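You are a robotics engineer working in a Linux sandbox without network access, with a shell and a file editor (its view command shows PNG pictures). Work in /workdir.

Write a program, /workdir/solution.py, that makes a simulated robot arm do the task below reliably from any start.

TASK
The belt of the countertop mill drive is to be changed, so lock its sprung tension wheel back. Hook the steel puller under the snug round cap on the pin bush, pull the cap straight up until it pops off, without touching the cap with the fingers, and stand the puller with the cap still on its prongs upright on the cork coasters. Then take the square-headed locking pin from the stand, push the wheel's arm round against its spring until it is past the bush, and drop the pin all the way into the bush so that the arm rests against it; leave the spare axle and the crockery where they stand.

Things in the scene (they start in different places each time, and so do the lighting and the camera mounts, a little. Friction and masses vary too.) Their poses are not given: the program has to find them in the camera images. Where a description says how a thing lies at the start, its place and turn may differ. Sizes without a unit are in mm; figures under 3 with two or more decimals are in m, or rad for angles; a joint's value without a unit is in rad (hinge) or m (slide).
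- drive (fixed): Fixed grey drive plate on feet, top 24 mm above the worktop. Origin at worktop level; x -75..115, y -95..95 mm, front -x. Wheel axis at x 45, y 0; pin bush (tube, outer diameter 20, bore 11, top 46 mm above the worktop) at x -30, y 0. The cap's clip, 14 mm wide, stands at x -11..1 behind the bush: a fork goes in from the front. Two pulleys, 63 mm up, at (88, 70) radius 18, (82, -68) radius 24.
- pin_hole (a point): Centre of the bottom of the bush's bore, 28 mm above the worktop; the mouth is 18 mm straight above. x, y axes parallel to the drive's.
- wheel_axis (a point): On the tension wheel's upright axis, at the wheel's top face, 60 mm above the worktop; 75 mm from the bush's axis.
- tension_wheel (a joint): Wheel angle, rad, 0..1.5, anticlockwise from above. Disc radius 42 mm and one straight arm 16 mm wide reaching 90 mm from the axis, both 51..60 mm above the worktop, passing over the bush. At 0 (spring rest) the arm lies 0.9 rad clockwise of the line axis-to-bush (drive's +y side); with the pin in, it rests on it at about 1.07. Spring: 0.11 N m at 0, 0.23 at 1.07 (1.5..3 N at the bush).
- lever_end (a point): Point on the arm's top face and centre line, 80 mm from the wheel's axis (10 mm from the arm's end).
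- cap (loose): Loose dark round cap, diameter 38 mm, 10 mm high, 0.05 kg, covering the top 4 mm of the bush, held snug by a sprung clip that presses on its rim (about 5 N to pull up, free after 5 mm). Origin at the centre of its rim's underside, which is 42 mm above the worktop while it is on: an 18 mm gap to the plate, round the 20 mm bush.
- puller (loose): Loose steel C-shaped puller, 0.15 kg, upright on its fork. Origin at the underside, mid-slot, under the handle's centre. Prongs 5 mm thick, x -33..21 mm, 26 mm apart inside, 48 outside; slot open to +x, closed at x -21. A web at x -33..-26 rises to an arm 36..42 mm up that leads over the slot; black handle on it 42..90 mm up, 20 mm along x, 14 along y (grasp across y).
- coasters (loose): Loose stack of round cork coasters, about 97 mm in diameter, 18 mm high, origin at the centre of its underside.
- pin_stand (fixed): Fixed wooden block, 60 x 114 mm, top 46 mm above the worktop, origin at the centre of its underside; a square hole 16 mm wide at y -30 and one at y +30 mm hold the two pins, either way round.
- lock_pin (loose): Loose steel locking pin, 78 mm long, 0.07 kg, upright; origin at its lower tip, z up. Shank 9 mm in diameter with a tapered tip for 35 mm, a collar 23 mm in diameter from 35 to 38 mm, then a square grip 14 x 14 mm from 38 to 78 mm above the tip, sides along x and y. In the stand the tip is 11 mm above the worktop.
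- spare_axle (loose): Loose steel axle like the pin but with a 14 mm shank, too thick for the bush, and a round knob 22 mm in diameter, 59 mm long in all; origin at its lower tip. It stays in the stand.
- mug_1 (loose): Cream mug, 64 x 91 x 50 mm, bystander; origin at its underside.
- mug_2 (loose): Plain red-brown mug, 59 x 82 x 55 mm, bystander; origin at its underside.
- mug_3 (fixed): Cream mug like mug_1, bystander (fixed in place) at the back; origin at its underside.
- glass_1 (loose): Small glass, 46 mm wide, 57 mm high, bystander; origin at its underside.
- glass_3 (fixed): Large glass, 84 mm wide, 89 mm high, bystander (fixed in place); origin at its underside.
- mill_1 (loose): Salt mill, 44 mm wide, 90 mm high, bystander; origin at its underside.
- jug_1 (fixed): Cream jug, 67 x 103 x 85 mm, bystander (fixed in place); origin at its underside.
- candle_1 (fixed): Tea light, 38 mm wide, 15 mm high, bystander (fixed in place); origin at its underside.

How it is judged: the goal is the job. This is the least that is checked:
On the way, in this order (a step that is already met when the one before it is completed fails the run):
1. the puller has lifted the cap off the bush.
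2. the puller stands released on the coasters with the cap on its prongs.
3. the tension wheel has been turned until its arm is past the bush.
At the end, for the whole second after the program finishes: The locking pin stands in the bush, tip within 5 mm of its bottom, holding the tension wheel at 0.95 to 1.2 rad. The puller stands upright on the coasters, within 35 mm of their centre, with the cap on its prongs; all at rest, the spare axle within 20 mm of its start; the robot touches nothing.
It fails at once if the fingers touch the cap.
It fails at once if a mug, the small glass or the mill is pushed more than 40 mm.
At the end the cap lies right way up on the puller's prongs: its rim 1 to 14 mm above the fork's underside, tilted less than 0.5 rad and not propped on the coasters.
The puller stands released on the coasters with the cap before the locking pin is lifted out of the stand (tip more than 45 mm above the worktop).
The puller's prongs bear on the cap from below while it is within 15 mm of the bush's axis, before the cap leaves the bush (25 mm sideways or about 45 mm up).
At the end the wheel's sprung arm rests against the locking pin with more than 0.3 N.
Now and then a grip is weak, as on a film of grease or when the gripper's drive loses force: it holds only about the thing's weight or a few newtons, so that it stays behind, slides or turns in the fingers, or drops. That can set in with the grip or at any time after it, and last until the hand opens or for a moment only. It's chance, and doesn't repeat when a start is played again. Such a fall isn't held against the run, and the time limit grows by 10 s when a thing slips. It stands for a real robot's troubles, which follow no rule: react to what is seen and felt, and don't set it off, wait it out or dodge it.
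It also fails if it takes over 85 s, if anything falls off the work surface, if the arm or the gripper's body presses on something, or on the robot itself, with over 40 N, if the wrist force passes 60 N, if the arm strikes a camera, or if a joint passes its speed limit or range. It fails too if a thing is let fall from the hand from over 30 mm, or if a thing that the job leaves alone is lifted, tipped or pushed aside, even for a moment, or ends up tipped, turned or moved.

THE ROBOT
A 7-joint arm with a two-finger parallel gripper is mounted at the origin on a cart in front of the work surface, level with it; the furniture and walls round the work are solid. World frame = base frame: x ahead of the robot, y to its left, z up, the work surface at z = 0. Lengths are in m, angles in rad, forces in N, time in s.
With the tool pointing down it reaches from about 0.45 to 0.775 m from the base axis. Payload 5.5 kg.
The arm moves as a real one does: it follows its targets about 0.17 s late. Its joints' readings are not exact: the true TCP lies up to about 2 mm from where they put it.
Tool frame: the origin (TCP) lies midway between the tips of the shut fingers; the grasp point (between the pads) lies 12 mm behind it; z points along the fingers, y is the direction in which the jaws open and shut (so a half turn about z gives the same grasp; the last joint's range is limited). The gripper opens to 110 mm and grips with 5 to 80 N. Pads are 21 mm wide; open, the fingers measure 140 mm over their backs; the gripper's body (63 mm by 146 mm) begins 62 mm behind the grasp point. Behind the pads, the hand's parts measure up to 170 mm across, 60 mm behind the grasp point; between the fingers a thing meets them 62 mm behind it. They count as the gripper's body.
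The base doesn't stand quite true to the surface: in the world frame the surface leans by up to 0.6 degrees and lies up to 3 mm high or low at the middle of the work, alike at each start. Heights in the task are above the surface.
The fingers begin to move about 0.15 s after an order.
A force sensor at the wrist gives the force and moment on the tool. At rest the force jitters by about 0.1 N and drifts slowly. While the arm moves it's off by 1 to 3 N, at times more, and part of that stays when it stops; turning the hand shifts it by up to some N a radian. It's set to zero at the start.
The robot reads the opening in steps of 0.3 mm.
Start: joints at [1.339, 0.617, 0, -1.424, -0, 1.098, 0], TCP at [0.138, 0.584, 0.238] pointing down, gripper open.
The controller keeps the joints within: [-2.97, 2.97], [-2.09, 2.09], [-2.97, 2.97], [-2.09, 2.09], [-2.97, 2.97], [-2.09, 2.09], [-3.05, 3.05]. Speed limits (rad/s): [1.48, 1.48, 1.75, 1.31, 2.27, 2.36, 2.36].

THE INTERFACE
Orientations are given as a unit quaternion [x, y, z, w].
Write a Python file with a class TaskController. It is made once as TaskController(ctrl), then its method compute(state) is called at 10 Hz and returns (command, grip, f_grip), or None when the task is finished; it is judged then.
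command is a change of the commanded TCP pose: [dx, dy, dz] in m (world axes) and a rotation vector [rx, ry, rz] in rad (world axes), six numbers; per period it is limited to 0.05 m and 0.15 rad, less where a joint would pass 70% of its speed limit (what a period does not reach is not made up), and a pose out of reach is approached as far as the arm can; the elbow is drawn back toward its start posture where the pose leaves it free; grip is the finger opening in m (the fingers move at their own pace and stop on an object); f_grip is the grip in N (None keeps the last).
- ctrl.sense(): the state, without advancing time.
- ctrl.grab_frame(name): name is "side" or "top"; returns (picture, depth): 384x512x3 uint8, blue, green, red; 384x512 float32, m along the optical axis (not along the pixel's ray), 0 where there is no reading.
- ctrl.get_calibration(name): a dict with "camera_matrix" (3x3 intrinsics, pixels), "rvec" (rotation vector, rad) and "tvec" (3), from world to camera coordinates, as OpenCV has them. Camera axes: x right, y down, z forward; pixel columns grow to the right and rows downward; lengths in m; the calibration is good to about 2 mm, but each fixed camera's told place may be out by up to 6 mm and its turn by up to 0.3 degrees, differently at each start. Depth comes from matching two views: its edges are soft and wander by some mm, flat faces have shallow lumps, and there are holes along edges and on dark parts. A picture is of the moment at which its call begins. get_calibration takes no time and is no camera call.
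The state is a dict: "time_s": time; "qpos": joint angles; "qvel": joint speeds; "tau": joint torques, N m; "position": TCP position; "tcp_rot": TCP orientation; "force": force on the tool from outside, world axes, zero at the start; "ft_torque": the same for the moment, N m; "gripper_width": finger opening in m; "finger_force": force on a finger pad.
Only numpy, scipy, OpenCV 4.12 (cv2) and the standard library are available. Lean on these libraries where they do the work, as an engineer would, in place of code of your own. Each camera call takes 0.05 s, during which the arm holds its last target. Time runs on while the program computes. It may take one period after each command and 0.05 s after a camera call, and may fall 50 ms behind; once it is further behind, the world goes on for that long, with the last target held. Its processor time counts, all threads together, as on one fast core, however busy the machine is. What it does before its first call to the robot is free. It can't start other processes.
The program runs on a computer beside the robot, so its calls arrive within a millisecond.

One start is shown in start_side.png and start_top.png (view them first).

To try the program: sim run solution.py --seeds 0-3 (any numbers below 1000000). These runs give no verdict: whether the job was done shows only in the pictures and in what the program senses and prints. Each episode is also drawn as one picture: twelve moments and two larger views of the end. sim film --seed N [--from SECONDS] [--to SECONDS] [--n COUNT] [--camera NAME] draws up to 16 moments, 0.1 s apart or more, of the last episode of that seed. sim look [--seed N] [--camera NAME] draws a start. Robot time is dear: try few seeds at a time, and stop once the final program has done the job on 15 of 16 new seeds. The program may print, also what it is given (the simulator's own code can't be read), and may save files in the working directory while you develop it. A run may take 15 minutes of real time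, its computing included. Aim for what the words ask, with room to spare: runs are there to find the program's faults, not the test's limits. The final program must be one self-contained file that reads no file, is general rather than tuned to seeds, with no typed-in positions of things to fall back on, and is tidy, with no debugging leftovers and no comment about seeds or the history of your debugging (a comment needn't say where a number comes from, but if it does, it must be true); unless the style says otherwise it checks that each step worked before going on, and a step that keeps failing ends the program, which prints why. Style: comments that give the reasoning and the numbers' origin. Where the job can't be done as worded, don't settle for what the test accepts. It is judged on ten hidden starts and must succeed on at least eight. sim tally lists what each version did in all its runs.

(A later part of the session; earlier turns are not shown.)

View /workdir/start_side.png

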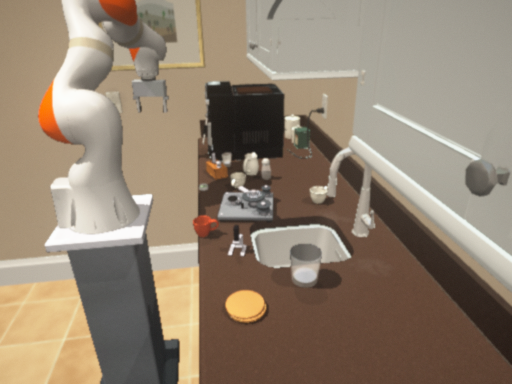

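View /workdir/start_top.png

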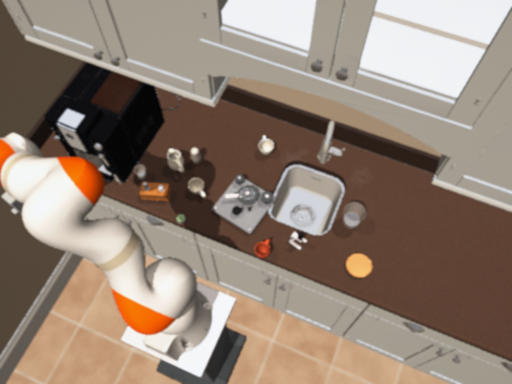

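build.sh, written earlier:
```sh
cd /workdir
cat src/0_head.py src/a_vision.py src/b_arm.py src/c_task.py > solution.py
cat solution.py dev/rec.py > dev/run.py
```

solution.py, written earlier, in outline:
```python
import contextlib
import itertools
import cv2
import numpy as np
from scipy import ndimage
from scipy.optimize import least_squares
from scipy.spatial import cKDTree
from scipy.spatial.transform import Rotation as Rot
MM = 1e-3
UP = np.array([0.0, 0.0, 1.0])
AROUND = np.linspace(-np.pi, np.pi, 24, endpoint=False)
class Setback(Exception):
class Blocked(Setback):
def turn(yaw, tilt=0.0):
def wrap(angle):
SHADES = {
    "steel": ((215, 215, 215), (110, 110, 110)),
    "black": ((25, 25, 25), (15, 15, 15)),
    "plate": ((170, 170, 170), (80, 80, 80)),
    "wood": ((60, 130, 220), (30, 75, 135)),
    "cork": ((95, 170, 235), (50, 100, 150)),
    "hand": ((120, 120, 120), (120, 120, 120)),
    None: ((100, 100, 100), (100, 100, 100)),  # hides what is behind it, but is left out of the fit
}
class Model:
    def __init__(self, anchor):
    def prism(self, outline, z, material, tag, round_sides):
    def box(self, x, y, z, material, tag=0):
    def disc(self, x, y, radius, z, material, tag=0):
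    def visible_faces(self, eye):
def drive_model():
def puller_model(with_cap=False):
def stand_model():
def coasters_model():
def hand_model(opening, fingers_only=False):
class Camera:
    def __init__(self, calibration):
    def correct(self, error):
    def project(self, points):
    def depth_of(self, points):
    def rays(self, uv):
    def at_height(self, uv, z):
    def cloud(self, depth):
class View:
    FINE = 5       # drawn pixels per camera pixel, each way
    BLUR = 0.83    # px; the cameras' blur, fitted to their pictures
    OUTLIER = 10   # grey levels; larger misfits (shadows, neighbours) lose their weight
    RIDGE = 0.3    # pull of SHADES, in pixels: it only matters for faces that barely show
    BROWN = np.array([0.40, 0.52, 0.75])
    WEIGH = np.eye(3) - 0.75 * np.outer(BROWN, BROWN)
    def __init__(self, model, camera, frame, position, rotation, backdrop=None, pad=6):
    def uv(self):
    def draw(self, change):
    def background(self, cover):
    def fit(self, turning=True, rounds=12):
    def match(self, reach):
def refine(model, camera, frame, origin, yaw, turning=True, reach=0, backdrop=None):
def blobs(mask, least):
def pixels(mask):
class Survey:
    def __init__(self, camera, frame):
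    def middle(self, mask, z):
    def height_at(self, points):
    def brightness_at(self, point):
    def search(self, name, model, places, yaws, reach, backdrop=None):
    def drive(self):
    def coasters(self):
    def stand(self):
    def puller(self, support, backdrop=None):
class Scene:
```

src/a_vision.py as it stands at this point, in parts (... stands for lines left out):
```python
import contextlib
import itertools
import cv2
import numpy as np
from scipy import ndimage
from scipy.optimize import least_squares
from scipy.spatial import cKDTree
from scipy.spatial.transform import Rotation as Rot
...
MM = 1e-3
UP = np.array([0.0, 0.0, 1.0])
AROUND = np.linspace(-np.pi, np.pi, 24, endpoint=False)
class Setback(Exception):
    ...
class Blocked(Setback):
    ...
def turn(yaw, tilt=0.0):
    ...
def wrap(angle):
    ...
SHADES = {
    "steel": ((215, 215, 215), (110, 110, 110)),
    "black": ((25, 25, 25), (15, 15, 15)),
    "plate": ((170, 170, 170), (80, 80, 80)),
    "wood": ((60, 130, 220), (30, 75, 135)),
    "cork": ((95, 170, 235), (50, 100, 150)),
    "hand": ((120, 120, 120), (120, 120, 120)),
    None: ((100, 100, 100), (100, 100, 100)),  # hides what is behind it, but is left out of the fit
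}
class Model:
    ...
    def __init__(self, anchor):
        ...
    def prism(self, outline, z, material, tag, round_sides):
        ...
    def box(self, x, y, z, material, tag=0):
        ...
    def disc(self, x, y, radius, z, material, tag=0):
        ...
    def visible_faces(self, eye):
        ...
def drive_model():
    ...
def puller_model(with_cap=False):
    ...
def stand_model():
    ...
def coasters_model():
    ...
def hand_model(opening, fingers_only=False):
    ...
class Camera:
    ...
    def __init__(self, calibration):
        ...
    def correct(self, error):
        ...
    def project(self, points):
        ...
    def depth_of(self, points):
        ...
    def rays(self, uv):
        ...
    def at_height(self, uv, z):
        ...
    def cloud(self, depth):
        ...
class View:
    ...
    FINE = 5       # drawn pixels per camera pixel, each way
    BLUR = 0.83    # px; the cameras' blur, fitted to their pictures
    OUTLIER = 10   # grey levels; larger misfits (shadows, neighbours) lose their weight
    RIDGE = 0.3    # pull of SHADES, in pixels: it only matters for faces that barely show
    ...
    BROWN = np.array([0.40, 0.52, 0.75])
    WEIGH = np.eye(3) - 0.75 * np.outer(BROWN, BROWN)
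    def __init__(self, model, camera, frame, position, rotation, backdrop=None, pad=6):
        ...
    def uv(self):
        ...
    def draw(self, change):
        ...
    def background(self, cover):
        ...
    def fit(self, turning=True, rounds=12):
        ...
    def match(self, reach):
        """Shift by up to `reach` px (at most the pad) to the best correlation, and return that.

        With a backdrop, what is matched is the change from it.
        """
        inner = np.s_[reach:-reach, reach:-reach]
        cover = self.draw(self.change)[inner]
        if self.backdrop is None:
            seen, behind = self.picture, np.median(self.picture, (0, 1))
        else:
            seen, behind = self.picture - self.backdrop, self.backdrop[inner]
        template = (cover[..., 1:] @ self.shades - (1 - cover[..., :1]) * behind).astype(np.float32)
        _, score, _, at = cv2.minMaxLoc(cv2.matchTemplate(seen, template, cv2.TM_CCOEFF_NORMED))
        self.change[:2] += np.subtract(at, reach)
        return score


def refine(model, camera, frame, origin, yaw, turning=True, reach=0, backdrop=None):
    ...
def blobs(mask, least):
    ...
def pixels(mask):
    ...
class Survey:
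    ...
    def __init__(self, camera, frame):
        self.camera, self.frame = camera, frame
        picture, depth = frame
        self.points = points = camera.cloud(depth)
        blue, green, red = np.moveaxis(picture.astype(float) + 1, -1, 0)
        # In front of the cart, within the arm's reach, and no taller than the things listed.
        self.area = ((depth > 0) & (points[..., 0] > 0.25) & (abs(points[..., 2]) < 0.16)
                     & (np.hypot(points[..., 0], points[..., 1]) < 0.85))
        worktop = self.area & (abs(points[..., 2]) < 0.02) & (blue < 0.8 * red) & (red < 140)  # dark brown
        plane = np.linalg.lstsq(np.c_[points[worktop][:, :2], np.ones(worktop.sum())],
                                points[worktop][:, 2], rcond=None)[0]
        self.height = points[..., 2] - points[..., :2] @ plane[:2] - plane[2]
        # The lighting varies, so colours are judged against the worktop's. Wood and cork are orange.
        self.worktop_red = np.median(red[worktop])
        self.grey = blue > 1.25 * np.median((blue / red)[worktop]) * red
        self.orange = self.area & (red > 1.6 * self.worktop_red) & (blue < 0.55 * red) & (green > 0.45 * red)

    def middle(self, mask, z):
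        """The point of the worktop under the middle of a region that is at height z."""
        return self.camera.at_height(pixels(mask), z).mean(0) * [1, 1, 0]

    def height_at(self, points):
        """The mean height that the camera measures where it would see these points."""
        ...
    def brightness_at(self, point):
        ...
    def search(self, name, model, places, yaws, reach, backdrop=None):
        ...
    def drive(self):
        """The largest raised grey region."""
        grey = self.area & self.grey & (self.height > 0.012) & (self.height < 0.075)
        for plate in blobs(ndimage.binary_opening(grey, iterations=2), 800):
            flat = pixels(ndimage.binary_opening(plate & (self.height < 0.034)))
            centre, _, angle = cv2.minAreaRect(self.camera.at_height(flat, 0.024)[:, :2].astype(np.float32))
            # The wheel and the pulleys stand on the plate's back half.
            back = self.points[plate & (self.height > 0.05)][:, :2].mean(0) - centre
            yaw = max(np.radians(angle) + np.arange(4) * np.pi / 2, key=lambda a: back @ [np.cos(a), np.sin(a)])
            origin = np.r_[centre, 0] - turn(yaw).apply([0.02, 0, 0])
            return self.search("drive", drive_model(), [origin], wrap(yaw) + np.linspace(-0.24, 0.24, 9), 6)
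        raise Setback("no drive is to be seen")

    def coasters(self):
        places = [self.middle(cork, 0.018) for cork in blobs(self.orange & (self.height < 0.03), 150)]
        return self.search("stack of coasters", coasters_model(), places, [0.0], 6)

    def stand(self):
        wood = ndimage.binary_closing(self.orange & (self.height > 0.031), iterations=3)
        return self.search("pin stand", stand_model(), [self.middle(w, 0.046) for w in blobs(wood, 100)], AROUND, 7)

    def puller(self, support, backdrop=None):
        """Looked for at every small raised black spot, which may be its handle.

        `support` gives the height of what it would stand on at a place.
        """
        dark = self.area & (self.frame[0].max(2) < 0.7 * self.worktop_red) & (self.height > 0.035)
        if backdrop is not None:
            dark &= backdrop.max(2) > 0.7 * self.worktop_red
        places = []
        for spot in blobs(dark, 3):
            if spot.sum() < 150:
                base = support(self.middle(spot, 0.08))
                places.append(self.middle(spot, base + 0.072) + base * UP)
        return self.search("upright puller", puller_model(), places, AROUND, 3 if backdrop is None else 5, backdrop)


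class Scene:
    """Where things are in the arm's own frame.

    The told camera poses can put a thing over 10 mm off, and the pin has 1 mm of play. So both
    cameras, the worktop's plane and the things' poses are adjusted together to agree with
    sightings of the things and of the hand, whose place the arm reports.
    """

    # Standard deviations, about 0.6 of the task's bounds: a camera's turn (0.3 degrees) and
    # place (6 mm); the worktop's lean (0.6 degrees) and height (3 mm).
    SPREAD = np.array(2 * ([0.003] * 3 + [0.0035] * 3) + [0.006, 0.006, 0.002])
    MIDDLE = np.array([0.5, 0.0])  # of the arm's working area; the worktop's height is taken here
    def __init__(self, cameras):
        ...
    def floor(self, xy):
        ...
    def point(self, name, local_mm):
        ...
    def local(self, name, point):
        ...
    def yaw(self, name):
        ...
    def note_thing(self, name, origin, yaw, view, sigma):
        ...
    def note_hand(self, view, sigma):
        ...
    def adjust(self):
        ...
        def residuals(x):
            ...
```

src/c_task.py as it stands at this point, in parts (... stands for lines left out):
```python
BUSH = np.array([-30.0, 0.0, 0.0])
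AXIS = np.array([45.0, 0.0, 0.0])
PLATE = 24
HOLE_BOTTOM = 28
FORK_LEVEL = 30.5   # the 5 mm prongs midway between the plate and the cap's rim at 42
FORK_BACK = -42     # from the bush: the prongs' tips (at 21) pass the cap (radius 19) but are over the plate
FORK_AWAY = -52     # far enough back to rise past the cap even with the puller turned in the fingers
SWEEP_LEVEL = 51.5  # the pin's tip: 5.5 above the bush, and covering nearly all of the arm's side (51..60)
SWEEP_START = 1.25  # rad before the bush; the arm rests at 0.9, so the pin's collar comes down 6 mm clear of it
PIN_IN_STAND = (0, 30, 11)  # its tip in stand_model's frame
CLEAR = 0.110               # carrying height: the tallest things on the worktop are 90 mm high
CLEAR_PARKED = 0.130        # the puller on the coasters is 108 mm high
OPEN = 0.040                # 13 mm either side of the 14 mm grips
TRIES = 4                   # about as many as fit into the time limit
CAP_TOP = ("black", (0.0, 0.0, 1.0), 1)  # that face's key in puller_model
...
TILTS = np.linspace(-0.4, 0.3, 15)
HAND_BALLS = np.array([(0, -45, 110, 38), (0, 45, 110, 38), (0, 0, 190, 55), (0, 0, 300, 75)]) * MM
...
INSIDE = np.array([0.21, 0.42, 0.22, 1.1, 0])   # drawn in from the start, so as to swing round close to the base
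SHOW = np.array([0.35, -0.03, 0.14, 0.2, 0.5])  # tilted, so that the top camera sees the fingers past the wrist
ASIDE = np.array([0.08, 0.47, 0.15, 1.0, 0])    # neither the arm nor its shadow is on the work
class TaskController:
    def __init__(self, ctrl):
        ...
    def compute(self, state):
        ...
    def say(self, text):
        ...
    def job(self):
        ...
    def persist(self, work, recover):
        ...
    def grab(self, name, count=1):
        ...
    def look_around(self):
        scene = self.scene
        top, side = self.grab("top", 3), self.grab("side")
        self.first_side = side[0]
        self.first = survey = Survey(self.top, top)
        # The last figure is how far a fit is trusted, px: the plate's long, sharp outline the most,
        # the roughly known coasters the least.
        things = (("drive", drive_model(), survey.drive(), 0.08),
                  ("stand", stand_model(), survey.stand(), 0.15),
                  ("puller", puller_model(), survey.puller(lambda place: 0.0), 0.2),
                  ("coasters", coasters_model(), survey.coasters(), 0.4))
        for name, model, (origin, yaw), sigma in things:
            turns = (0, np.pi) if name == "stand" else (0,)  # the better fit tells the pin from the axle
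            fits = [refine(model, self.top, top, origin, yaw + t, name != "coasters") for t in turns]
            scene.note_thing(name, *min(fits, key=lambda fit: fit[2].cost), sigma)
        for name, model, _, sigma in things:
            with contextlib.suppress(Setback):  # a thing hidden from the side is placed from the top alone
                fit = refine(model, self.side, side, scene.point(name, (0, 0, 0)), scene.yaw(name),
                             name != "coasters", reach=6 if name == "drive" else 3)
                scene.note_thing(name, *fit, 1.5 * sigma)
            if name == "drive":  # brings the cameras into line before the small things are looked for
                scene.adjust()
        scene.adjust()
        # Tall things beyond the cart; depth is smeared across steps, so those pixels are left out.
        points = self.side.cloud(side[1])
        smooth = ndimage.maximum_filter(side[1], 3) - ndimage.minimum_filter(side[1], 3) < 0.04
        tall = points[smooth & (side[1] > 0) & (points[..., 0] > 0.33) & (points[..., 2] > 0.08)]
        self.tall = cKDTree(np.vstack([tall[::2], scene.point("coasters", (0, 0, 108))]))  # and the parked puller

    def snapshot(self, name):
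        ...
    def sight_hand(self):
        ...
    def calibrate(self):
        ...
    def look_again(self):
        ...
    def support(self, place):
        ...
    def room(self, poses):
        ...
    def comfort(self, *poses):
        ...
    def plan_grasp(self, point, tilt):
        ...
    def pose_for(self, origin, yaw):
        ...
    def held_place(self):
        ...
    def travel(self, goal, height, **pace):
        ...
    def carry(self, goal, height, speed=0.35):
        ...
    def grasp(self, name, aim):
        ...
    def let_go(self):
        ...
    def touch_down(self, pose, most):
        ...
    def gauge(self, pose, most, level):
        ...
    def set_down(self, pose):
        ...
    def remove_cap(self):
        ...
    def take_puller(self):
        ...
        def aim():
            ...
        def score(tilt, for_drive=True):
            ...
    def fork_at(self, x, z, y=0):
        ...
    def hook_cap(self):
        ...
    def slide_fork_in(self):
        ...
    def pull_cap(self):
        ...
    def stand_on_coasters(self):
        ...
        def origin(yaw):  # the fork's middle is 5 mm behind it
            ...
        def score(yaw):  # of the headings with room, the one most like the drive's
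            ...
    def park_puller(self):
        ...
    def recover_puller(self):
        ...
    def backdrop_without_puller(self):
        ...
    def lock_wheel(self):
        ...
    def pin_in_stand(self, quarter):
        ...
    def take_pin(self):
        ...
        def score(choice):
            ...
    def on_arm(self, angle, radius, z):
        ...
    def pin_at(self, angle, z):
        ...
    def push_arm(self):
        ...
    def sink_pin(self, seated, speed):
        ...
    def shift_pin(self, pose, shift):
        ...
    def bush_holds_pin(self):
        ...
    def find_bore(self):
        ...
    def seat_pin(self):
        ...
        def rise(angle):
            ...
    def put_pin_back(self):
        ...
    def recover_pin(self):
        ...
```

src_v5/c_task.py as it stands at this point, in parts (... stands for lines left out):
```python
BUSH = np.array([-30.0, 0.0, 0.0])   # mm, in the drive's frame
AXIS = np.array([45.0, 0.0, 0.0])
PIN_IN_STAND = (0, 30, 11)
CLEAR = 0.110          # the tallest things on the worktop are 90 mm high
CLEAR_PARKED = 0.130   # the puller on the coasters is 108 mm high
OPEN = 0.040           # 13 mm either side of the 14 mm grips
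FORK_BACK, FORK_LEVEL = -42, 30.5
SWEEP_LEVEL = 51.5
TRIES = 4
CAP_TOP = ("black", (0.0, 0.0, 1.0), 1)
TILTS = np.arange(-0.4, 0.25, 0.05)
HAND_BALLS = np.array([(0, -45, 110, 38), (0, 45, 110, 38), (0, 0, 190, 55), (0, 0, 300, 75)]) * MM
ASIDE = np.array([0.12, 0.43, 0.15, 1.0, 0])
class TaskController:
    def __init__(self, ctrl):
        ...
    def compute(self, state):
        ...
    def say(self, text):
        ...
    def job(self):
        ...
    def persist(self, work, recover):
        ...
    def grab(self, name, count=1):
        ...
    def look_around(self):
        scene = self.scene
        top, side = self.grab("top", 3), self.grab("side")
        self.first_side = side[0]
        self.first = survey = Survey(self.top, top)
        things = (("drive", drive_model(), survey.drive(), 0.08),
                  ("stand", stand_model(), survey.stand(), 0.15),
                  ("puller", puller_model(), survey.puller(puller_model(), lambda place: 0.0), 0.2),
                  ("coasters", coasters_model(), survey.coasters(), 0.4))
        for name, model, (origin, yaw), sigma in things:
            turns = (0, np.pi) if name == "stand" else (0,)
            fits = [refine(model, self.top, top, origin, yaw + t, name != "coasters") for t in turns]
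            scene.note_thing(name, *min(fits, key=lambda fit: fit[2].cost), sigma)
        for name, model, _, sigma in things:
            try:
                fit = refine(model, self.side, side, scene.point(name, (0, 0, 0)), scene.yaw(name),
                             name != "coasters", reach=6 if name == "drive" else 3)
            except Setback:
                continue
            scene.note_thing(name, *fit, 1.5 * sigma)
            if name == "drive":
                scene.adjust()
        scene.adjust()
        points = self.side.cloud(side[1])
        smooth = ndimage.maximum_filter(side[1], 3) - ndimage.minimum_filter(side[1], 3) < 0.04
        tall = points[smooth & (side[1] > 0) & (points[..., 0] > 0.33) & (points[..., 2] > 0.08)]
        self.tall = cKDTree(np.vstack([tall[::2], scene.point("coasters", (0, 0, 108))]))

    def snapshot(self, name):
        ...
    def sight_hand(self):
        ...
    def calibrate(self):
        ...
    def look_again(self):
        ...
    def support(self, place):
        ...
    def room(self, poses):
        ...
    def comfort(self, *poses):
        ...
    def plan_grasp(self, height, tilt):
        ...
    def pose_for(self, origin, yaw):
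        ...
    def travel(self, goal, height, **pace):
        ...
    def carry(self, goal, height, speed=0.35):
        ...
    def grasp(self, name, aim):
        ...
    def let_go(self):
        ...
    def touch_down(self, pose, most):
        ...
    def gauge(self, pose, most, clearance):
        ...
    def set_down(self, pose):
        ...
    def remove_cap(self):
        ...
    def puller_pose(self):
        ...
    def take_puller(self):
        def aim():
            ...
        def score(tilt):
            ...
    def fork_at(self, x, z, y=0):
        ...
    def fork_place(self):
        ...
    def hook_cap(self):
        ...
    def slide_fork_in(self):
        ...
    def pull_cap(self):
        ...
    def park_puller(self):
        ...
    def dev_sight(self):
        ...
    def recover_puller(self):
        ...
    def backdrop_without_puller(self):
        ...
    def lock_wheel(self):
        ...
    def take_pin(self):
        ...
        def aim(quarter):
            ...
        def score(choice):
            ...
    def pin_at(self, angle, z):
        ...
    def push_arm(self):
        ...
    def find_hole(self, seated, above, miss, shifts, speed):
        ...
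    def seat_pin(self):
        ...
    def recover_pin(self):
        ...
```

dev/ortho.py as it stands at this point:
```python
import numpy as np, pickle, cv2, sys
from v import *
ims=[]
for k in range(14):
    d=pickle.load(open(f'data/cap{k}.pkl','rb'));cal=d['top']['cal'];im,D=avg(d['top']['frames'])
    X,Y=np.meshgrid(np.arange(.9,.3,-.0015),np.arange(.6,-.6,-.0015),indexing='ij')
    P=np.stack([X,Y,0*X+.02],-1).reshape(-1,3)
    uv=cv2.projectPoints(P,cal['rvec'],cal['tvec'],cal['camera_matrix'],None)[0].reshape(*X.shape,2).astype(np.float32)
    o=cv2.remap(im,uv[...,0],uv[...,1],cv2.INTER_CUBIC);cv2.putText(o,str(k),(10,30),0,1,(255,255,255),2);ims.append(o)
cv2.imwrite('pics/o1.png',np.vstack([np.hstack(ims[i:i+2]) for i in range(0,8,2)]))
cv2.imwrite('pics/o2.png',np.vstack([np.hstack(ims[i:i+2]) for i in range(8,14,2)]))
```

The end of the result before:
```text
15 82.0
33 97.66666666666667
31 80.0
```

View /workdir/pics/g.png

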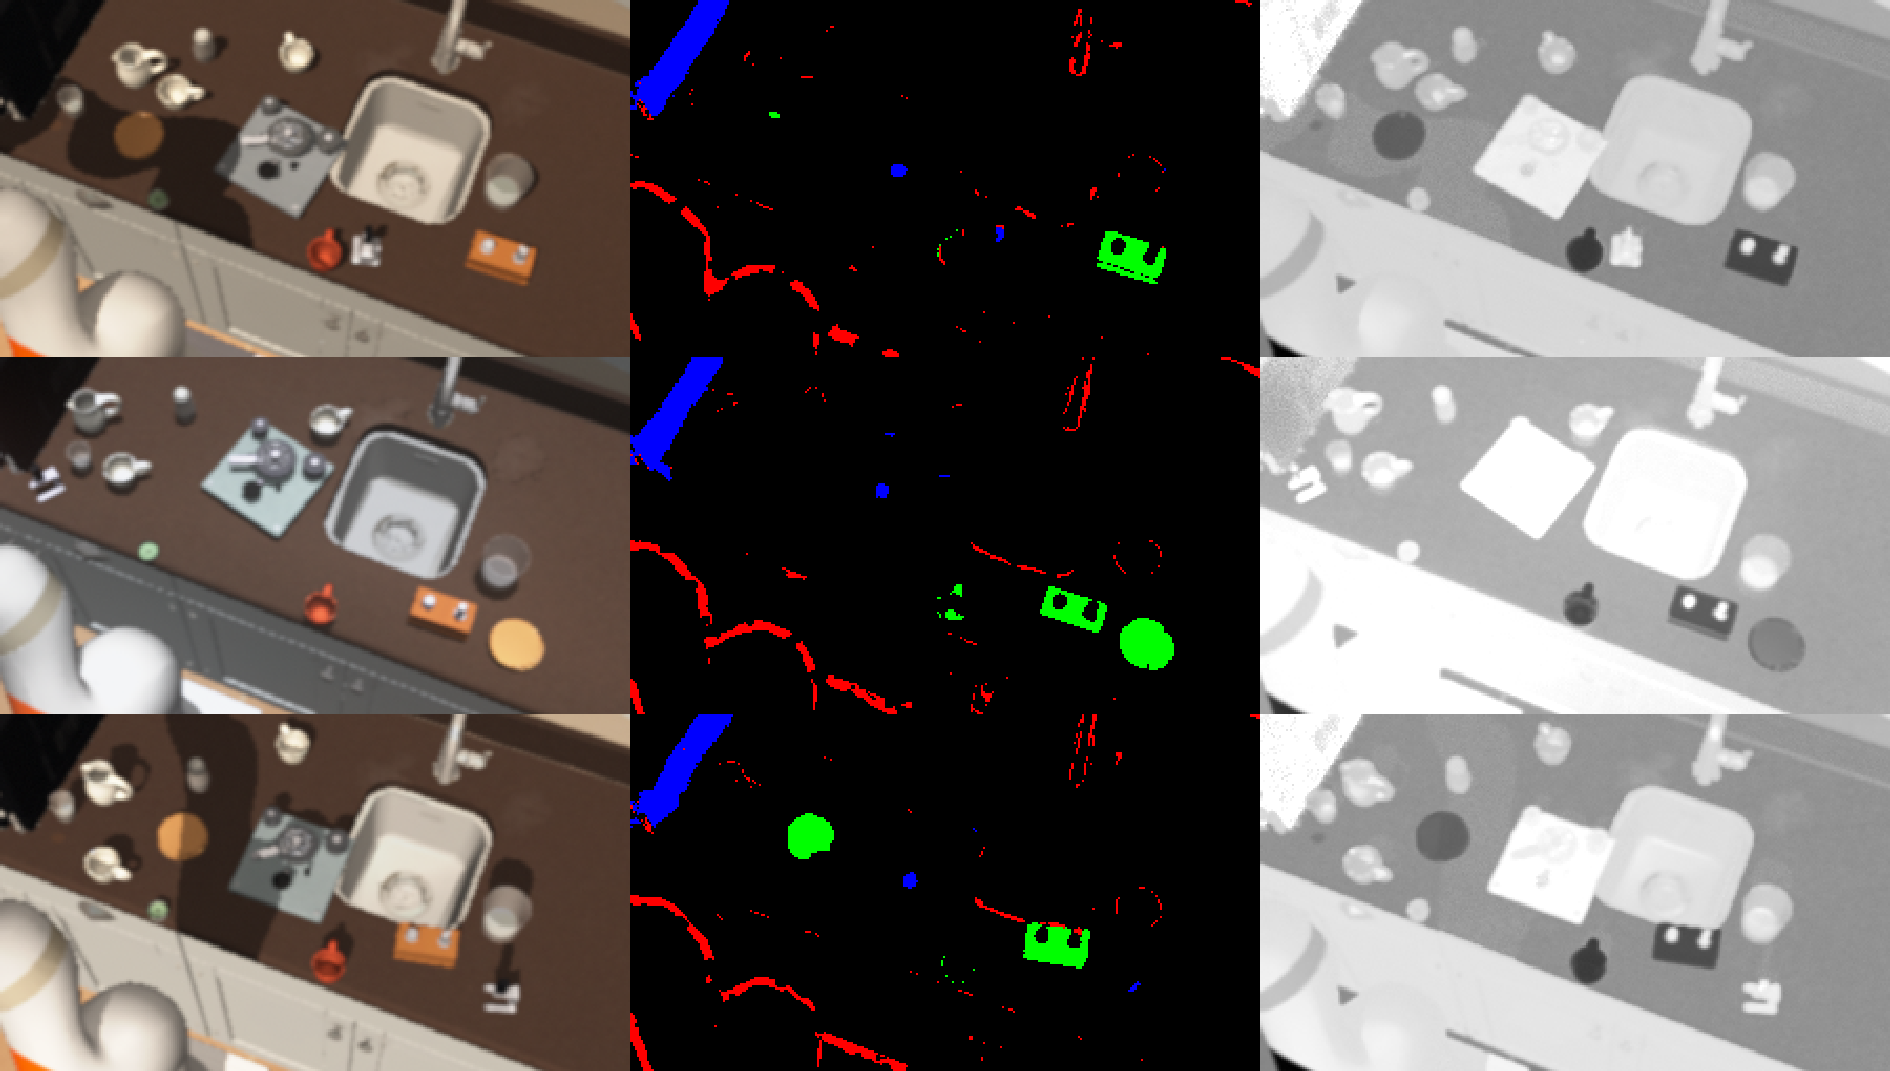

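```bash
cd /workdir
python3 - <<'EOF'
p='src/a_vision.py'; s=open(p).read()
old=s[s.index("        # The lighting varies"):s.index("    def middle(")]
s=s.replace(old,'''        # Shadows hardly change the ratio of blue to red, and the light's tint changes the worktop's
        # alike. Steel and paint are bluer than the worktop; wood, cork and the red mug less so.
        self.worktop_red = np.median(red[worktop])
        blueness = blue / red / np.median((blue / red)[worktop])
        self.grey = self.area & (blueness > 1.25)
        self.orange = self.area & (blueness < 0.84) & (green > 0.45 * red)

''')
s=s.replace("grey = self.area & self.grey & (self.height > 0.012)","grey = self.grey & (self.height > 0.012)")
old=s[s.index("        _, score, _, at = cv2.minMaxLoc"):s.index("        self.change[:2] += np.subtract")]
s=s.replace(old,'''        near = ndimage.binary_dilation(cover[..., 0] < 0.5, iterations=3)  # leaves the neighbours out
        scores = cv2.matchTemplate(seen, template, cv2.TM_CCOEFF_NORMED, mask=near.astype(np.uint8))
        _, score, _, at = cv2.minMaxLoc(np.nan_to_num(scores, posinf=0))
''')
old=s[s.index("    def puller(self"):s.index("class Scene:")]
s=s.replace(old,'''    def puller(self, support, backdrop=None):
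        """Looked for at every small raised black spot (its handle) and every small patch of steel.

        Either may run together with a neighbour. `support` gives the height of what the puller
        would stand on at a place, or None if it can't be there.
        """
        brightness = self.frame[0].max(2) / self.worktop_red
        dark = self.area & (brightness < 0.7) & (self.height > 0.035)
        steel = self.grey & (brightness > 0.9)
        if backdrop is not None:
            changed = abs(self.frame[0] - backdrop).max(2) > 20
            dark, steel = dark & changed, steel & changed
        places = []
        for mask, sizes, level in ((dark, (3, 150), 0.072), (steel, (50, 350), 0.015)):
            for spot in blobs(mask, sizes[0]):
                base = support(self.middle(spot, level))
                if spot.sum() < sizes[1] and base is not None:
                    places.append(self.middle(spot, base + level) + base * UP)
        return self.search("upright puller", puller_model(), places, AROUND, 5, backdrop)


''')
open(p,'w').write(s)
p='src/c_task.py'; s=open(p).read()
old=s[s.index("        # The last figure is how far"):s.index("        for name, model, (origin, yaw), sigma in things:")]
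s=s.replace(old,'''        drive = survey.drive()

        def worktop(place):  # the puller starts on it, and the cap must not be taken for its handle
            return 0.0 if np.linalg.norm(place - drive[0] - turn(drive[1]).apply([0.02, 0, 0])) > 0.1 else None

        # The last figure is how far a fit is trusted, px: the plate's long, sharp outline the most,
        # the roughly known coasters the least.
        things = (("drive", drive_model(), drive, 0.08),
                  ("stand", stand_model(), survey.stand(), 0.15),
                  ("puller", puller_model(), survey.puller(worktop), 0.2),
                  ("coasters", coasters_model(), survey.coasters(), 0.4))
''')
open(p,'w').write(s)
EOF
sh dev/build.sh; python3 dev/t7.py
```

```text
0 1.49 {'drive': '0.80', 'stand': '0.92', 'puller': '0.86/0.86/0.72', 'coasters': '0.98/0.54'} [0.  0.  0.1 0.1 0.1 0.1 0.6 0.2]
1 1.59 {'drive': '0.70', 'stand': '0.92', 'puller': '0.92/0.90/0.71', 'coasters': '0.98/0.57'} [0.  0.  0.1 0.1 0.1 0.2 0.2 0.3]
2 1.46 {'drive': '0.82', 'stand': '0.92', 'puller': '0.94/0.92/0.71', 'coasters': '0.99/0.51'} [0.  0.  0.1 0.1 0.1 0.  0.4 0.3]
3 1.52 {'drive': '0.78', 'stand': '0.89', 'puller': '0.81/0.80/0.69', 'coasters': '0.98/0.52'} [0.1 0.1 0.1 0.3 0.2 0.6 0.3 0.4]
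4 1.56 {'drive': '0.81', 'stand': '0.90', 'puller': '0.93/0.92/0.67', 'coasters': '0.98/0.52'} [0.  0.  0.1 0.1 0.  0.1 0.2 0.5]
5 1.3 {'drive': '0.80', 'stand': '0.91', 'puller': '0.76/0.76/0.72', 'coasters': '0.98/0.59'} [0.  0.1 0.2 0.1 0.3 0.7 0.6 0.2]
6 1.39 {'drive': '0.79', 'stand': '0.93', 'puller': '0.88/0.88/0.71', 'coasters': '0.98/0.61'} [0.  0.  0.1 0.2 0.1 0.3 0.2 0.2]
7 1.08 {'drive': '0.72', 'stand': '0.96', 'puller': '0.94/0.92/0.68', 'coasters': '0.98/0.47'} [0.  0.  0.  0.1 0.1 0.  0.3 0.3]
8 1.51 {'drive': '0.82', 'stand': '0.85', 'puller': '0.94/0.94/0.93', 'coasters': '0.98/0.36'} [0.  0.1 0.1 0.1 0.1 0.2 0.6 0.3]
9 1.39 {'drive': '0.75', 'stand': '0.94', 'puller': '0.92/0.91/0.71', 'coasters': '0.96/0.56'} [0.  0.  0.  0.2 0.  0.  0.  0.9]
10 1.37 {'drive': '0.84', 'stand': '0.90', 'puller': '0.89/0.88/0.68', 'coasters': '0.98/0.54'} [0.  0.1 0.1 0.1 0.2 0.7 0.2 0.2]
11 1.26 {'drive': '0.67', 'stand': '0.89', 'puller': '0.90/0.89/0.70', 'coasters': '0.96/0.50'} [0.  0.1 0.1 0.1 0.1 0.1 0.1 1. ]
12 1.39 {'drive': '0.83', 'stand': '0.92', 'puller': '0.89/0.87/0.71', 'coasters': '0.97/0.50'} [0.1 0.1 0.1 0.1 0.1 0.1 0.4 1.3]
13 1.25 {'drive': '0.83', 'stand': '0.94', 'puller': '0.94/0.91/0.72', 'coasters': '0.96'} [0.  0.  0.  0.1 0.1 0.1 0.  1. ]
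14 1.19 {'drive': '0.72', 'stand': '0.90', 'puller': '0.87/0.87/0.69', 'coasters': '0.97/0.51'} [0.  0.  0.1 0.2 0.1 0.1 0.4 0.6]
15 1.06 {'drive': '0.62', 'stand': '0.94', 'puller': '0.89/0.87/0.70', 'coasters': '0.89/0.52'} [0.  0.1 0.1 0.1 0.  0.1 0.3 0.7]
16 1.36 {'drive': '0.82', 'stand': '0.93', 'puller': '0.89/0.87/0.68', 'coasters': '0.53'} [0.  0.  0.1 1.1 0.2 0.1 1.  1.3]
17 1.33 {'drive': '0.75', 'stand': '0.91', 'puller': '0.85/0.85/0.69', 'coasters': '0.96/0.56'} [0.  0.  0.1 0.1 0.1 0.  0.3 0.5]
18 1.24 {'drive': '0.76', 'stand': '0.93', 'puller': '0.77/0.77/0.70', 'coasters': '0.94/0.55'} [0.  0.  0.1 0.1 0.  0.1 0.2 0.5]
19 1.29 {'drive': '0.82', 'stand': '0.89', 'puller': '0.90/0.89/0.86', 'coasters': '0.99/0.51'} [0.  0.  0.1 0.1 0.1 0.  0.5 0.2]
20 1.46 {'drive': '0.83', 'stand': '0.87', 'puller': '0.96/0.93/0.71', 'coasters': '0.98/0.59'} [0.  0.  0.  0.1 0.1 0.2 0.  0.2]
21 1.46 {'drive': '0.77', 'stand': '0.86', 'puller': '0.86/0.85/0.70', 'coasters': '0.98/0.46'} [0.  0.  0.1 0.  0.  0.1 0.1 0.3]
22 1.58 {'drive': '0.80', 'stand': '0.90', 'puller': '0.83/0.82/0.78', 'coasters': '0.98/0.54'} [0.  0.1 0.2 0.1 0.1 0.1 0.6 1.3]
23 1.29 {'drive': '0.77', 'stand': '0.95', 'puller': '0.92/0.91/0.69', 'coasters': '0.98/0.48'} [0.  0.  0.  0.2 0.1 0.  0.4 0.3]
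24 1.29 {'drive': '0.84', 'stand': '0.89', 'puller': '0.95/0.93/0.69', 'coasters': '0.98/0.58'} [0.  0.  0.1 0.1 0.1 0.2 0.2 0.4]
25 1.48 {'drive': '0.79', 'stand': '0.91', 'puller': '0.90/0.89/0.72', 'coasters': '0.98'} [0.  0.  0.1 0.  0.  0.  0.3 0.1]
26 1.36 {'drive': '0.78', 'stand': '0.89', 'puller': '0.80/0.79/0.72', 'coasters': '0.97/0.48'} [0.  0.  0.  0.1 0.  0.1 0.1 0.4]
27 1.36 {'drive': '0.81', 'stand': '0.93', 'puller': '0.93/0.92/0.68', 'coasters': '0.97'} [0.  0.1 0.1 0.2 0.3 0.5 0.2 0.5]
28 1.29 {'drive': '0.80', 'stand': '0.95', 'puller': '0.92/0.91/0.69', 'coasters': '0.97/0.48'} [0.  0.  0.1 0.1 0.1 0.1 0.4 0.4]
29 1.53 {'drive': '0.78', 'stand': '0.94', 'puller': '0.90/0.89/0.69', 'coasters': '0.98/0.55'} [0.  0.  0.1 0.1 0.1 0.  0.6 0.4]
30 1.35 {'drive': '0.81', 'stand': '0.90', 'puller': '0.79/0.75/0.69', 'coasters': '0.95/0.52'} [0.  0.  0.1 0.1 0.1 0.2 0.2 0.3]
31 1.2 {'drive': '0.60', 'stand': '0.74', 'puller': '0.93/0.92/0.71', 'coasters': '0.81/0.33'} [0.  0.1 0.  0.2 0.  0.1 0.1 0.8]
32 1.46 {'drive': '0.73', 'stand': '0.94', 'puller': '0.93/0.93/0.66', 'coasters': '0.98/0.51'} [0.  0.1 0.1 0.1 0.1 0.1 0.7 0.1]
33 1.9 {'drive': '0.82', 'stand': '0.92', 'puller': '0.88/0.85/0.71', 'coasters': '0.96/0.50'} [0.  0.  0.1 0.4 0.1 0.  0.7 0.6]
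34 1.44 {'drive': '0.84', 'stand': '0.93', 'puller': '0.94/0.93/0.69', 'coasters': '0.98/0.60'} [0.  0.  0.2 0.1 0.1 0.2 0.2 0.3]
35 1.5 {'drive': '0.86', 'stand': '0.93', 'puller': '0.95/0.95/0.73', 'coasters': '0.97/0.60'} [0.  0.1 0.1 0.3 0.2 1.  0.1 0.9]
36 1.31 {'drive': '0.77', 'stand': '0.94', 'puller': '0.92/0.91/0.66', 'coasters': '0.98/0.61'} [0.  0.1 0.1 0.1 0.3 0.9 0.3 0.1]
37 1.13 {'drive': '0.82', 'stand': '0.92', 'puller': '0.95/0.93/0.70', 'coasters': '0.90'} [0.  0.1 0.1 0.1 0.2 0.3 0.2 0.3]
38 1.67 {'drive': '0.86', 'stand': '0.91', 'puller': '0.86/0.86/0.71', 'coasters': '0.97/0.50'} [0.  0.  0.1 0.1 0.1 0.1 0.6 0.3]
39 1.28 {'drive': '0.81', 'stand': '0.91', 'puller': '0.80/0.79/0.75', 'coasters': '0.96/0.46'} [0.  0.  0.1 0.1 0.  0.1 0.1 0.7]
40 1.31 {'drive': '0.83', 'stand': '0.94', 'puller': '0.75/0.65/0.65', 'coasters': '0.54'} [0.  0.1 0.1 2.4 0.1 0.3 1.7 3.1]
41 1.38 {'drive': '0.80', 'stand': '0.87', 'puller': '0.77/0.77/0.69', 'coasters': '0.98'} [0.1 0.1 0.1 0.2 0.3 0.6 0.4 0.3]
42 1.43 {'drive': '0.75', 'stand': '0.96', 'puller': '0.87/0.84/0.68', 'coasters': '0.90/0.54'} [0.  0.  0.1 0.1 0.1 0.2 0.3 0.1]
43 1.47 {'drive': '0.85', 'stand': '0.92', 'puller': '0.95/0.95/0.71', 'coasters': '0.98/0.61'} [0.  0.  0.1 0.  0.1 0.4 0.1 0. ]
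44 1.77 {'drive': '0.82', 'stand': '0.92', 'puller': '0.90/0.89/0.68', 'coasters': '0.98/0.54'} [0.  0.1 0.1 0.1 0.  0.1 0.2 0.5]
```

```bash
cd /workdir
python3 - <<'EOF'
p='src/a_vision.py'; s=open(p).read()
s=s.replace('''        self.orange = self.area & (blueness < 0.84) & (green > 0.45 * red)
''','''        glaring = (red > 230) & (blue < 0.65 * red)  # red is clipped in strong light, which spoils the ratio
        self.orange = self.area & ((blueness < 0.84) | glaring) & (green > 0.45 * red)
''')
open(p,'w').write(s)
EOF
sh dev/build.sh
cat > dev/t11.py <<'EOF'
import sys,pickle,glob;sys.path.insert(0,'.');from solution import *
se=Survey.search
def ss(s,name,model,places,yaws,reach,backdrop=None):
    if 'puller' not in name:
        r=se(s,name,model,places,yaws,reach,backdrop)
        if 'coast' in name:
            u,v=np.round(s.camera.project(r[0]+[0,0,.018])).astype(int); b,g,rr=s.frame[0][v-3:v+4,u-3:u+4].mean((0,1)); print('   cork',round(b),round(g),round(rr),'%.2f'%(b/rr),s.orange[v-7:v+8,u-7:u+8].mean().round(2))
        return r
    out=[]
    for pl in places:
        best=(0,)
        for y in yaws:
            v=View(model,s.camera,s.frame,pl,turn(y),None,pad=reach+2); sc=v.match(reach)
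            if sc>best[0]: best=(sc,s.camera.at_height(v.uv,.03)-turn(y).apply(model.anchor),y)
        if best[0]>.6:
            o,y,v=refine(model,s.camera,s.frame,best[1],best[2])
            if all(np.linalg.norm(o-q[1])>.02 for q in out) : out.append((best[0],o,v.cost,s.height_at(o+[0,0,.075]),v.colours[('black',(0.,0.,1.),0)].mean()))
    print(' | '.join('%.2f (%.2f,%.2f) c%.2f h%.0f k%.0f'%(a,*o[:2],c,h*1e3,k) for a,o,c,h,k in sorted(out,key=lambda x:-x[0])[:4]),end='')
    return places[0],0
Survey.search=ss
for k in range(45):
    d=pickle.load(open(f'data/cap{k}.pkl','rb'));cam=Camera(d['top']['cal'])
    P,D=map(np.array,zip(*d['top']['frames'][:3]));s=Survey(cam,(P.mean(0),D.sum(0)/np.maximum((D>0).sum(0),1)))
    dr=s.drive(); print(k,end=' '); s.puller(lambda p:0. if np.linalg.norm(p-dr[0]-turn(dr[1]).apply([.02,0,0]))>.1 else None); s.coasters()
EOF
python3 dev/t11.py
```

```text
0 0.86 (0.40,0.29) c0.42 h61 k36 | 0.72 (0.50,0.20) c0.80 h14 k62 | 0.70 (0.49,0.45) c0.56 h54 k5 | 0.69 (0.64,0.24) c0.23 h-4 k64   cork 95 160 223 0.43 1.0
1 0.90 (0.50,-0.44) c0.31 h77 k36 | 0.71 (0.84,0.04) c0.67 h-1 k57 | 0.71 (0.48,0.45) c0.46 h56 k7 | 0.69 (0.63,0.29) c0.21 h4 k61   cork 85 156 224 0.38 1.0
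2 0.92 (0.42,0.22) c0.29 h68 k41 | 0.71 (0.61,0.34) c0.75 h0 k58 | 0.70 (0.67,0.24) c0.22 h-1 k63 | 0.63 (0.79,-0.02) c0.71 h-2 k63   cork 100 163 226 0.44 1.0
3 0.81 (0.41,-0.34) c0.30 h72 k39 | 0.69 (0.69,0.27) c0.23 h-0 k62 | 0.65 (0.53,0.44) c0.50 h44 k-2 | 0.64 (0.59,0.30) c0.80 h57 k105   cork 91 158 222 0.41 1.0
4 0.93 (0.37,-0.40) c0.35 h74 k38 | 0.67 (0.51,0.23) c0.96 h-6 k72 | 0.66 (0.67,0.25) c0.29 h5 k75 | 0.60 (0.54,0.32) c0.47 h2 k70   cork 115 194 245 0.47 1.0
5 0.76 (0.44,-0.25) c0.70 h74 k57 | 0.72 (0.48,0.45) c0.54 h70 k3 | 0.65 (0.69,0.25) c0.27 h-3 k75 | 0.64 (0.50,0.33) c1.09 h63 k145   cork 111 195 246 0.45 1.0
6 0.88 (0.42,-0.37) c0.44 h73 k57 | 0.71 (0.51,0.44) c0.50 h43 k12 | 0.67 (0.69,0.25) c0.23 h-3 k77 | 0.65 (0.83,0.06) c0.70 h-6 k72   cork 118 188 241 0.49 1.0
7 0.92 (0.44,0.24) c0.48 h74 k40 | 0.68 (0.69,0.28) c0.23 h-1 k72 | 0.67 (0.76,0.07) c0.70 h-2 k68 | 0.65 (0.54,0.15) c0.85 h18 k66   cork 103 188 245 0.42 1.0
8 0.93 (0.40,0.31) c0.23 h77 k39 | 0.66 (0.62,0.23) c0.78 h2 k64 | 0.66 (0.54,0.31) c0.92 h66 k136 | 0.65 (0.63,0.36) c0.30 h1 k69   cork 107 180 237 0.45 1.0
9 0.92 (0.44,-0.46) c0.22 h78 k36 | 0.71 (0.54,0.20) c0.71 h-1 k57 | 0.69 (0.67,0.26) c0.22 h2 k62 | 0.65 (0.77,0.06) c0.73 h1 k54   cork 87 149 215 0.40 1.0
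10 0.89 (0.53,-0.46) c0.48 h75 k35 | 0.68 (0.68,0.27) c0.24 h-1 k71 | 0.63 (0.79,0.05) c1.00 h-9 k67 | 0.63 (0.41,0.27) c0.89 h7 k69   cork 107 183 240 0.45 1.0
11 0.90 (0.55,-0.44) c0.40 h73 k30 | 0.70 (0.46,0.44) c0.48 h48 k1 | 0.68 (0.82,0.02) c0.67 h4 k59 | 0.68 (0.62,0.25) c0.20 h-2 k62   cork 92 154 218 0.42 1.0
12 0.89 (0.41,-0.33) c0.57 h78 k49 | 0.71 (0.50,0.44) c0.26 h42 k5 | 0.69 (0.70,0.25) c0.24 h-2 k66 | 0.66 (0.82,0.05) c0.56 h2 k66   cork 104 173 232 0.45 1.0
13 0.94 (0.51,-0.49) c0.31 h73 k42 | 0.72 (0.44,0.46) c0.49 h70 k18 | 0.70 (0.70,0.27) c0.20 h0 k63 | 0.64 (0.55,0.21) c0.69 h9 k55   cork 95 157 217 0.44 1.0
14 0.87 (0.42,0.35) c0.30 h75 k39 | 0.69 (0.83,-0.07) c0.64 h2 k58 | 0.68 (0.66,0.24) c0.20 h-1 k62 | 0.65 (0.54,0.17) c0.60 h-8 k65   cork 90 157 223 0.40 1.0
15 0.89 (0.41,-0.24) c0.36 h58 k31 | 0.70 (0.48,0.43) c0.25 h6 k41 | 0.68 (0.71,0.25) c0.27 h0 k63 | 0.68 (0.58,0.24) c0.84 h-2 k19   cork 42 75 114 0.37 1.0
16 0.87 (0.50,0.24) c0.40 h69 k42 | 0.68 (0.42,0.29) c0.91 h-1 k73 | 0.67 (0.71,0.25) c0.28 h3 k77 | 0.62 (0.63,0.35) c0.49 h1 k75   cork 110 203 245 0.45 1.0
17 0.85 (0.41,-0.30) c0.43 h77 k38 | 0.69 (0.73,-0.02) c0.52 h-2 k64 | 0.68 (0.69,0.25) c0.21 h3 k65 | 0.61 (0.44,0.40) c0.43 h11 k57   cork 78 137 200 0.39 1.0
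18 0.77 (0.45,-0.28) c0.48 h60 k42 | 0.70 (0.68,0.26) c0.20 h-6 k63 | 0.69 (0.44,0.45) c0.45 h37 k19 | 0.68 (0.82,-0.06) c0.85 h0 k58   cork 91 151 213 0.43 1.0
19 0.89 (0.48,0.24) c0.38 h68 k37 | 0.69 (0.67,0.28) c0.18 h-3 k64 | 0.66 (0.52,0.43) c0.44 h32 k5 | 0.65 (0.51,0.18) c0.60 h-7 k61   cork 92 160 226 0.41 1.0
20 0.93 (0.51,-0.46) c0.32 h63 k38 | 0.71 (0.49,0.45) c0.52 h41 k2 | 0.68 (0.68,0.27) c0.27 h2 k70 | 0.66 (0.51,0.18) c0.83 h12 k61   cork 116 186 239 0.48 1.0
21 0.86 (0.44,-0.49) c0.42 h77 k57 | 0.70 (0.46,0.35) c0.41 h1 k28 | 0.70 (0.77,0.01) c0.72 h9 k43 | 0.69 (0.69,0.25) c0.46 h1 k57   cork 90 154 220 0.41 1.0
22 0.83 (0.40,-0.35) c0.60 h68 k48 | 0.66 (0.70,0.26) c0.23 h-0 k68 | 0.63 (0.81,0.08) c0.92 h34 k143 | 0.61 (0.59,0.31) c0.42 h-2 k65   cork 107 177 233 0.46 1.0
23 0.91 (0.44,0.40) c0.29 h69 k29 | 0.69 (0.67,0.27) c0.24 h-4 k62 | 0.68 (0.80,-0.05) c0.65 h2 k57 | 0.65 (0.50,0.25) c0.77 h8 k39   cork 89 161 227 0.39 1.0
24 0.95 (0.44,-0.40) c0.36 h66 k37 | 0.69 (0.48,0.44) c0.55 h38 k2 | 0.68 (0.41,0.27) c0.89 h4 k65 | 0.68 (0.67,0.23) c0.27 h-5 k69   cork 101 179 240 0.42 1.0
25 0.90 (0.50,0.29) c0.26 h80 k39 | 0.72 (0.46,0.45) c0.51 h65 k19 | 0.67 (0.54,0.21) c0.89 h3 k53 | 0.67 (0.68,0.24) c0.42 h8 k62   cork 93 154 216 0.43 1.0
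26 0.79 (0.41,-0.48) c0.54 h71 k44 | 0.72 (0.41,0.29) c0.76 h1 k53 | 0.71 (0.82,0.07) c0.71 h-4 k55 | 0.68 (0.69,0.28) c0.26 h-0 k59   cork 88 152 215 0.41 1.0
27 0.92 (0.39,-0.41) c0.41 h77 k32 | 0.68 (0.69,0.25) c0.23 h-5 k61 | 0.67 (0.52,0.24) c0.74 h-0 k55 | 0.67 (0.82,-0.05) c0.74 h-2 k55   cork 100 163 223 0.45 1.0
28 0.92 (0.42,-0.27) c0.53 h74 k78 | 0.69 (0.72,0.24) c0.25 h5 k65 | 0.68 (0.79,0.01) c0.93 h-2 k60 | 0.65 (0.56,0.32) c0.42 h-3 k61   cork 100 169 231 0.43 1.0
29 0.90 (0.46,0.21) c0.35 h75 k42 | 0.69 (0.60,0.22) c0.71 h-6 k60 | 0.69 (0.67,0.39) c0.20 h3 k64 | 0.68 (0.75,-0.05) c0.90 h-6 k58   cork 93 158 223 0.42 1.0
30 0.79 (0.39,-0.29) c0.69 h71 k64 | 0.69 (0.55,-0.53) c0.38 h15 k91 | 0.68 (0.44,0.44) c0.44 h48 k16 | 0.67 (0.80,-0.05) c0.98 h-3 k66   cork 98 178 242 0.41 1.0
31 0.92 (0.42,-0.50) c0.24 h34 k23 | 0.71 (0.80,0.07) c1.00 h3 k46 | 0.70 (0.48,0.45) c0.63 h76 k5 | 0.67 (0.65,0.23) c0.46 h6 k33   cork 74 128 185 0.40 1.0
32 0.93 (0.39,0.28) c0.26 h74 k39 | 0.66 (0.73,0.24) c0.24 h-1 k68 | 0.65 (0.81,0.03) c0.73 h-4 k62 | 0.64 (0.50,0.23) c0.91 h7 k71   cork 100 178 241 0.41 1.0
33 0.85 (0.39,0.42) c0.46 h80 k47 | 0.71 (0.61,0.40) c0.69 h3 k78 | 0.64 (0.69,0.25) c0.23 h1 k77 | 0.64 (0.76,-0.06) c0.51 h5 k78   cork 124 194 241 0.52 1.0
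34 0.94 (0.38,-0.26) c0.34 h72 k31 | 0.69 (0.40,0.33) c0.78 h-7 k61 | 0.67 (0.68,0.26) c0.26 h-5 k67 | 0.64 (0.48,0.42) c0.50 h4 k33   cork 102 177 237 0.43 1.0
35 0.95 (0.39,-0.36) c0.27 h78 k30 | 0.73 (0.50,0.45) c0.53 h46 k7 | 0.69 (0.78,0.08) c0.87 h6 k64 | 0.68 (0.69,0.26) c0.25 h2 k66   cork 103 175 235 0.44 1.0
36 0.91 (0.45,-0.53) c0.39 h83 k50 | 0.66 (0.67,0.22) c0.23 h2 k72 | 0.65 (0.52,0.23) c0.77 h2 k66 | 0.65 (0.55,-0.50) c0.38 h15 k92   cork 101 184 243 0.41 1.0
37 0.95 (0.43,-0.34) c0.30 h69 k38 | 0.70 (0.49,0.45) c0.58 h61 k7 | 0.70 (0.79,0.04) c0.74 h-2 k65 | 0.67 (0.66,0.24) c0.28 h-1 k71   cork 102 186 245 0.42 1.0
38 0.86 (0.51,0.34) c0.43 h63 k32 | 0.71 (0.49,0.20) c0.86 h25 k103 | 0.68 (0.68,0.23) c0.23 h-3 k63 | 0.65 (0.46,0.42) c0.48 h23 k-3   cork 95 163 228 0.41 1.0
39 0.80 (0.43,-0.53) c0.55 h69 k38 | 0.72 (0.58,-0.50) c0.37 h27 k83 | 0.69 (0.70,0.24) c0.19 h1 k63 | 0.63 (0.49,0.20) c0.88 h30 k139   cork 93 156 219 0.42 1.0
40 0.75 (0.50,0.39) c0.61 h70 k39 | 0.65 (0.42,0.31) c0.98 h4 k75 | 0.65 (0.69,0.25) c0.27 h0 k80 | 0.60 (0.36,0.15) c0.44 h-2 k79   cork 121 206 246 0.49 1.0
41 0.77 (0.47,-0.42) c0.65 h74 k36 | 0.69 (0.70,0.27) c0.20 h-4 k62 | 0.64 (0.54,0.15) c0.80 h-1 k58 | 0.62 (0.77,-0.00) c0.77 h-1 k60   cork 99 163 225 0.44 1.0
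42 0.84 (0.43,-0.25) c0.47 h80 k42 | 0.68 (0.69,0.28) c0.21 h4 k63 | 0.66 (0.87,0.07) c0.61 h-2 k60 | 0.65 (0.53,0.20) c0.77 h-1 k57   cork 95 165 228 0.42 1.0
43 0.95 (0.40,-0.43) c0.30 h74 k31 | 0.71 (0.48,0.23) c0.72 h5 k59 | 0.68 (0.66,0.22) c0.26 h-3 k65 | 0.65 (0.58,0.35) c0.41 h-6 k63   cork 97 171 234 0.41 1.0
44 0.90 (0.42,-0.45) c0.27 h65 k42 | 0.68 (0.83,0.08) c0.78 h2 k60 | 0.67 (0.60,0.24) c0.60 h3 k57 | 0.65 (0.47,0.41) c0.48 h6 k28   cork 89 154 218 0.41 1.0
```

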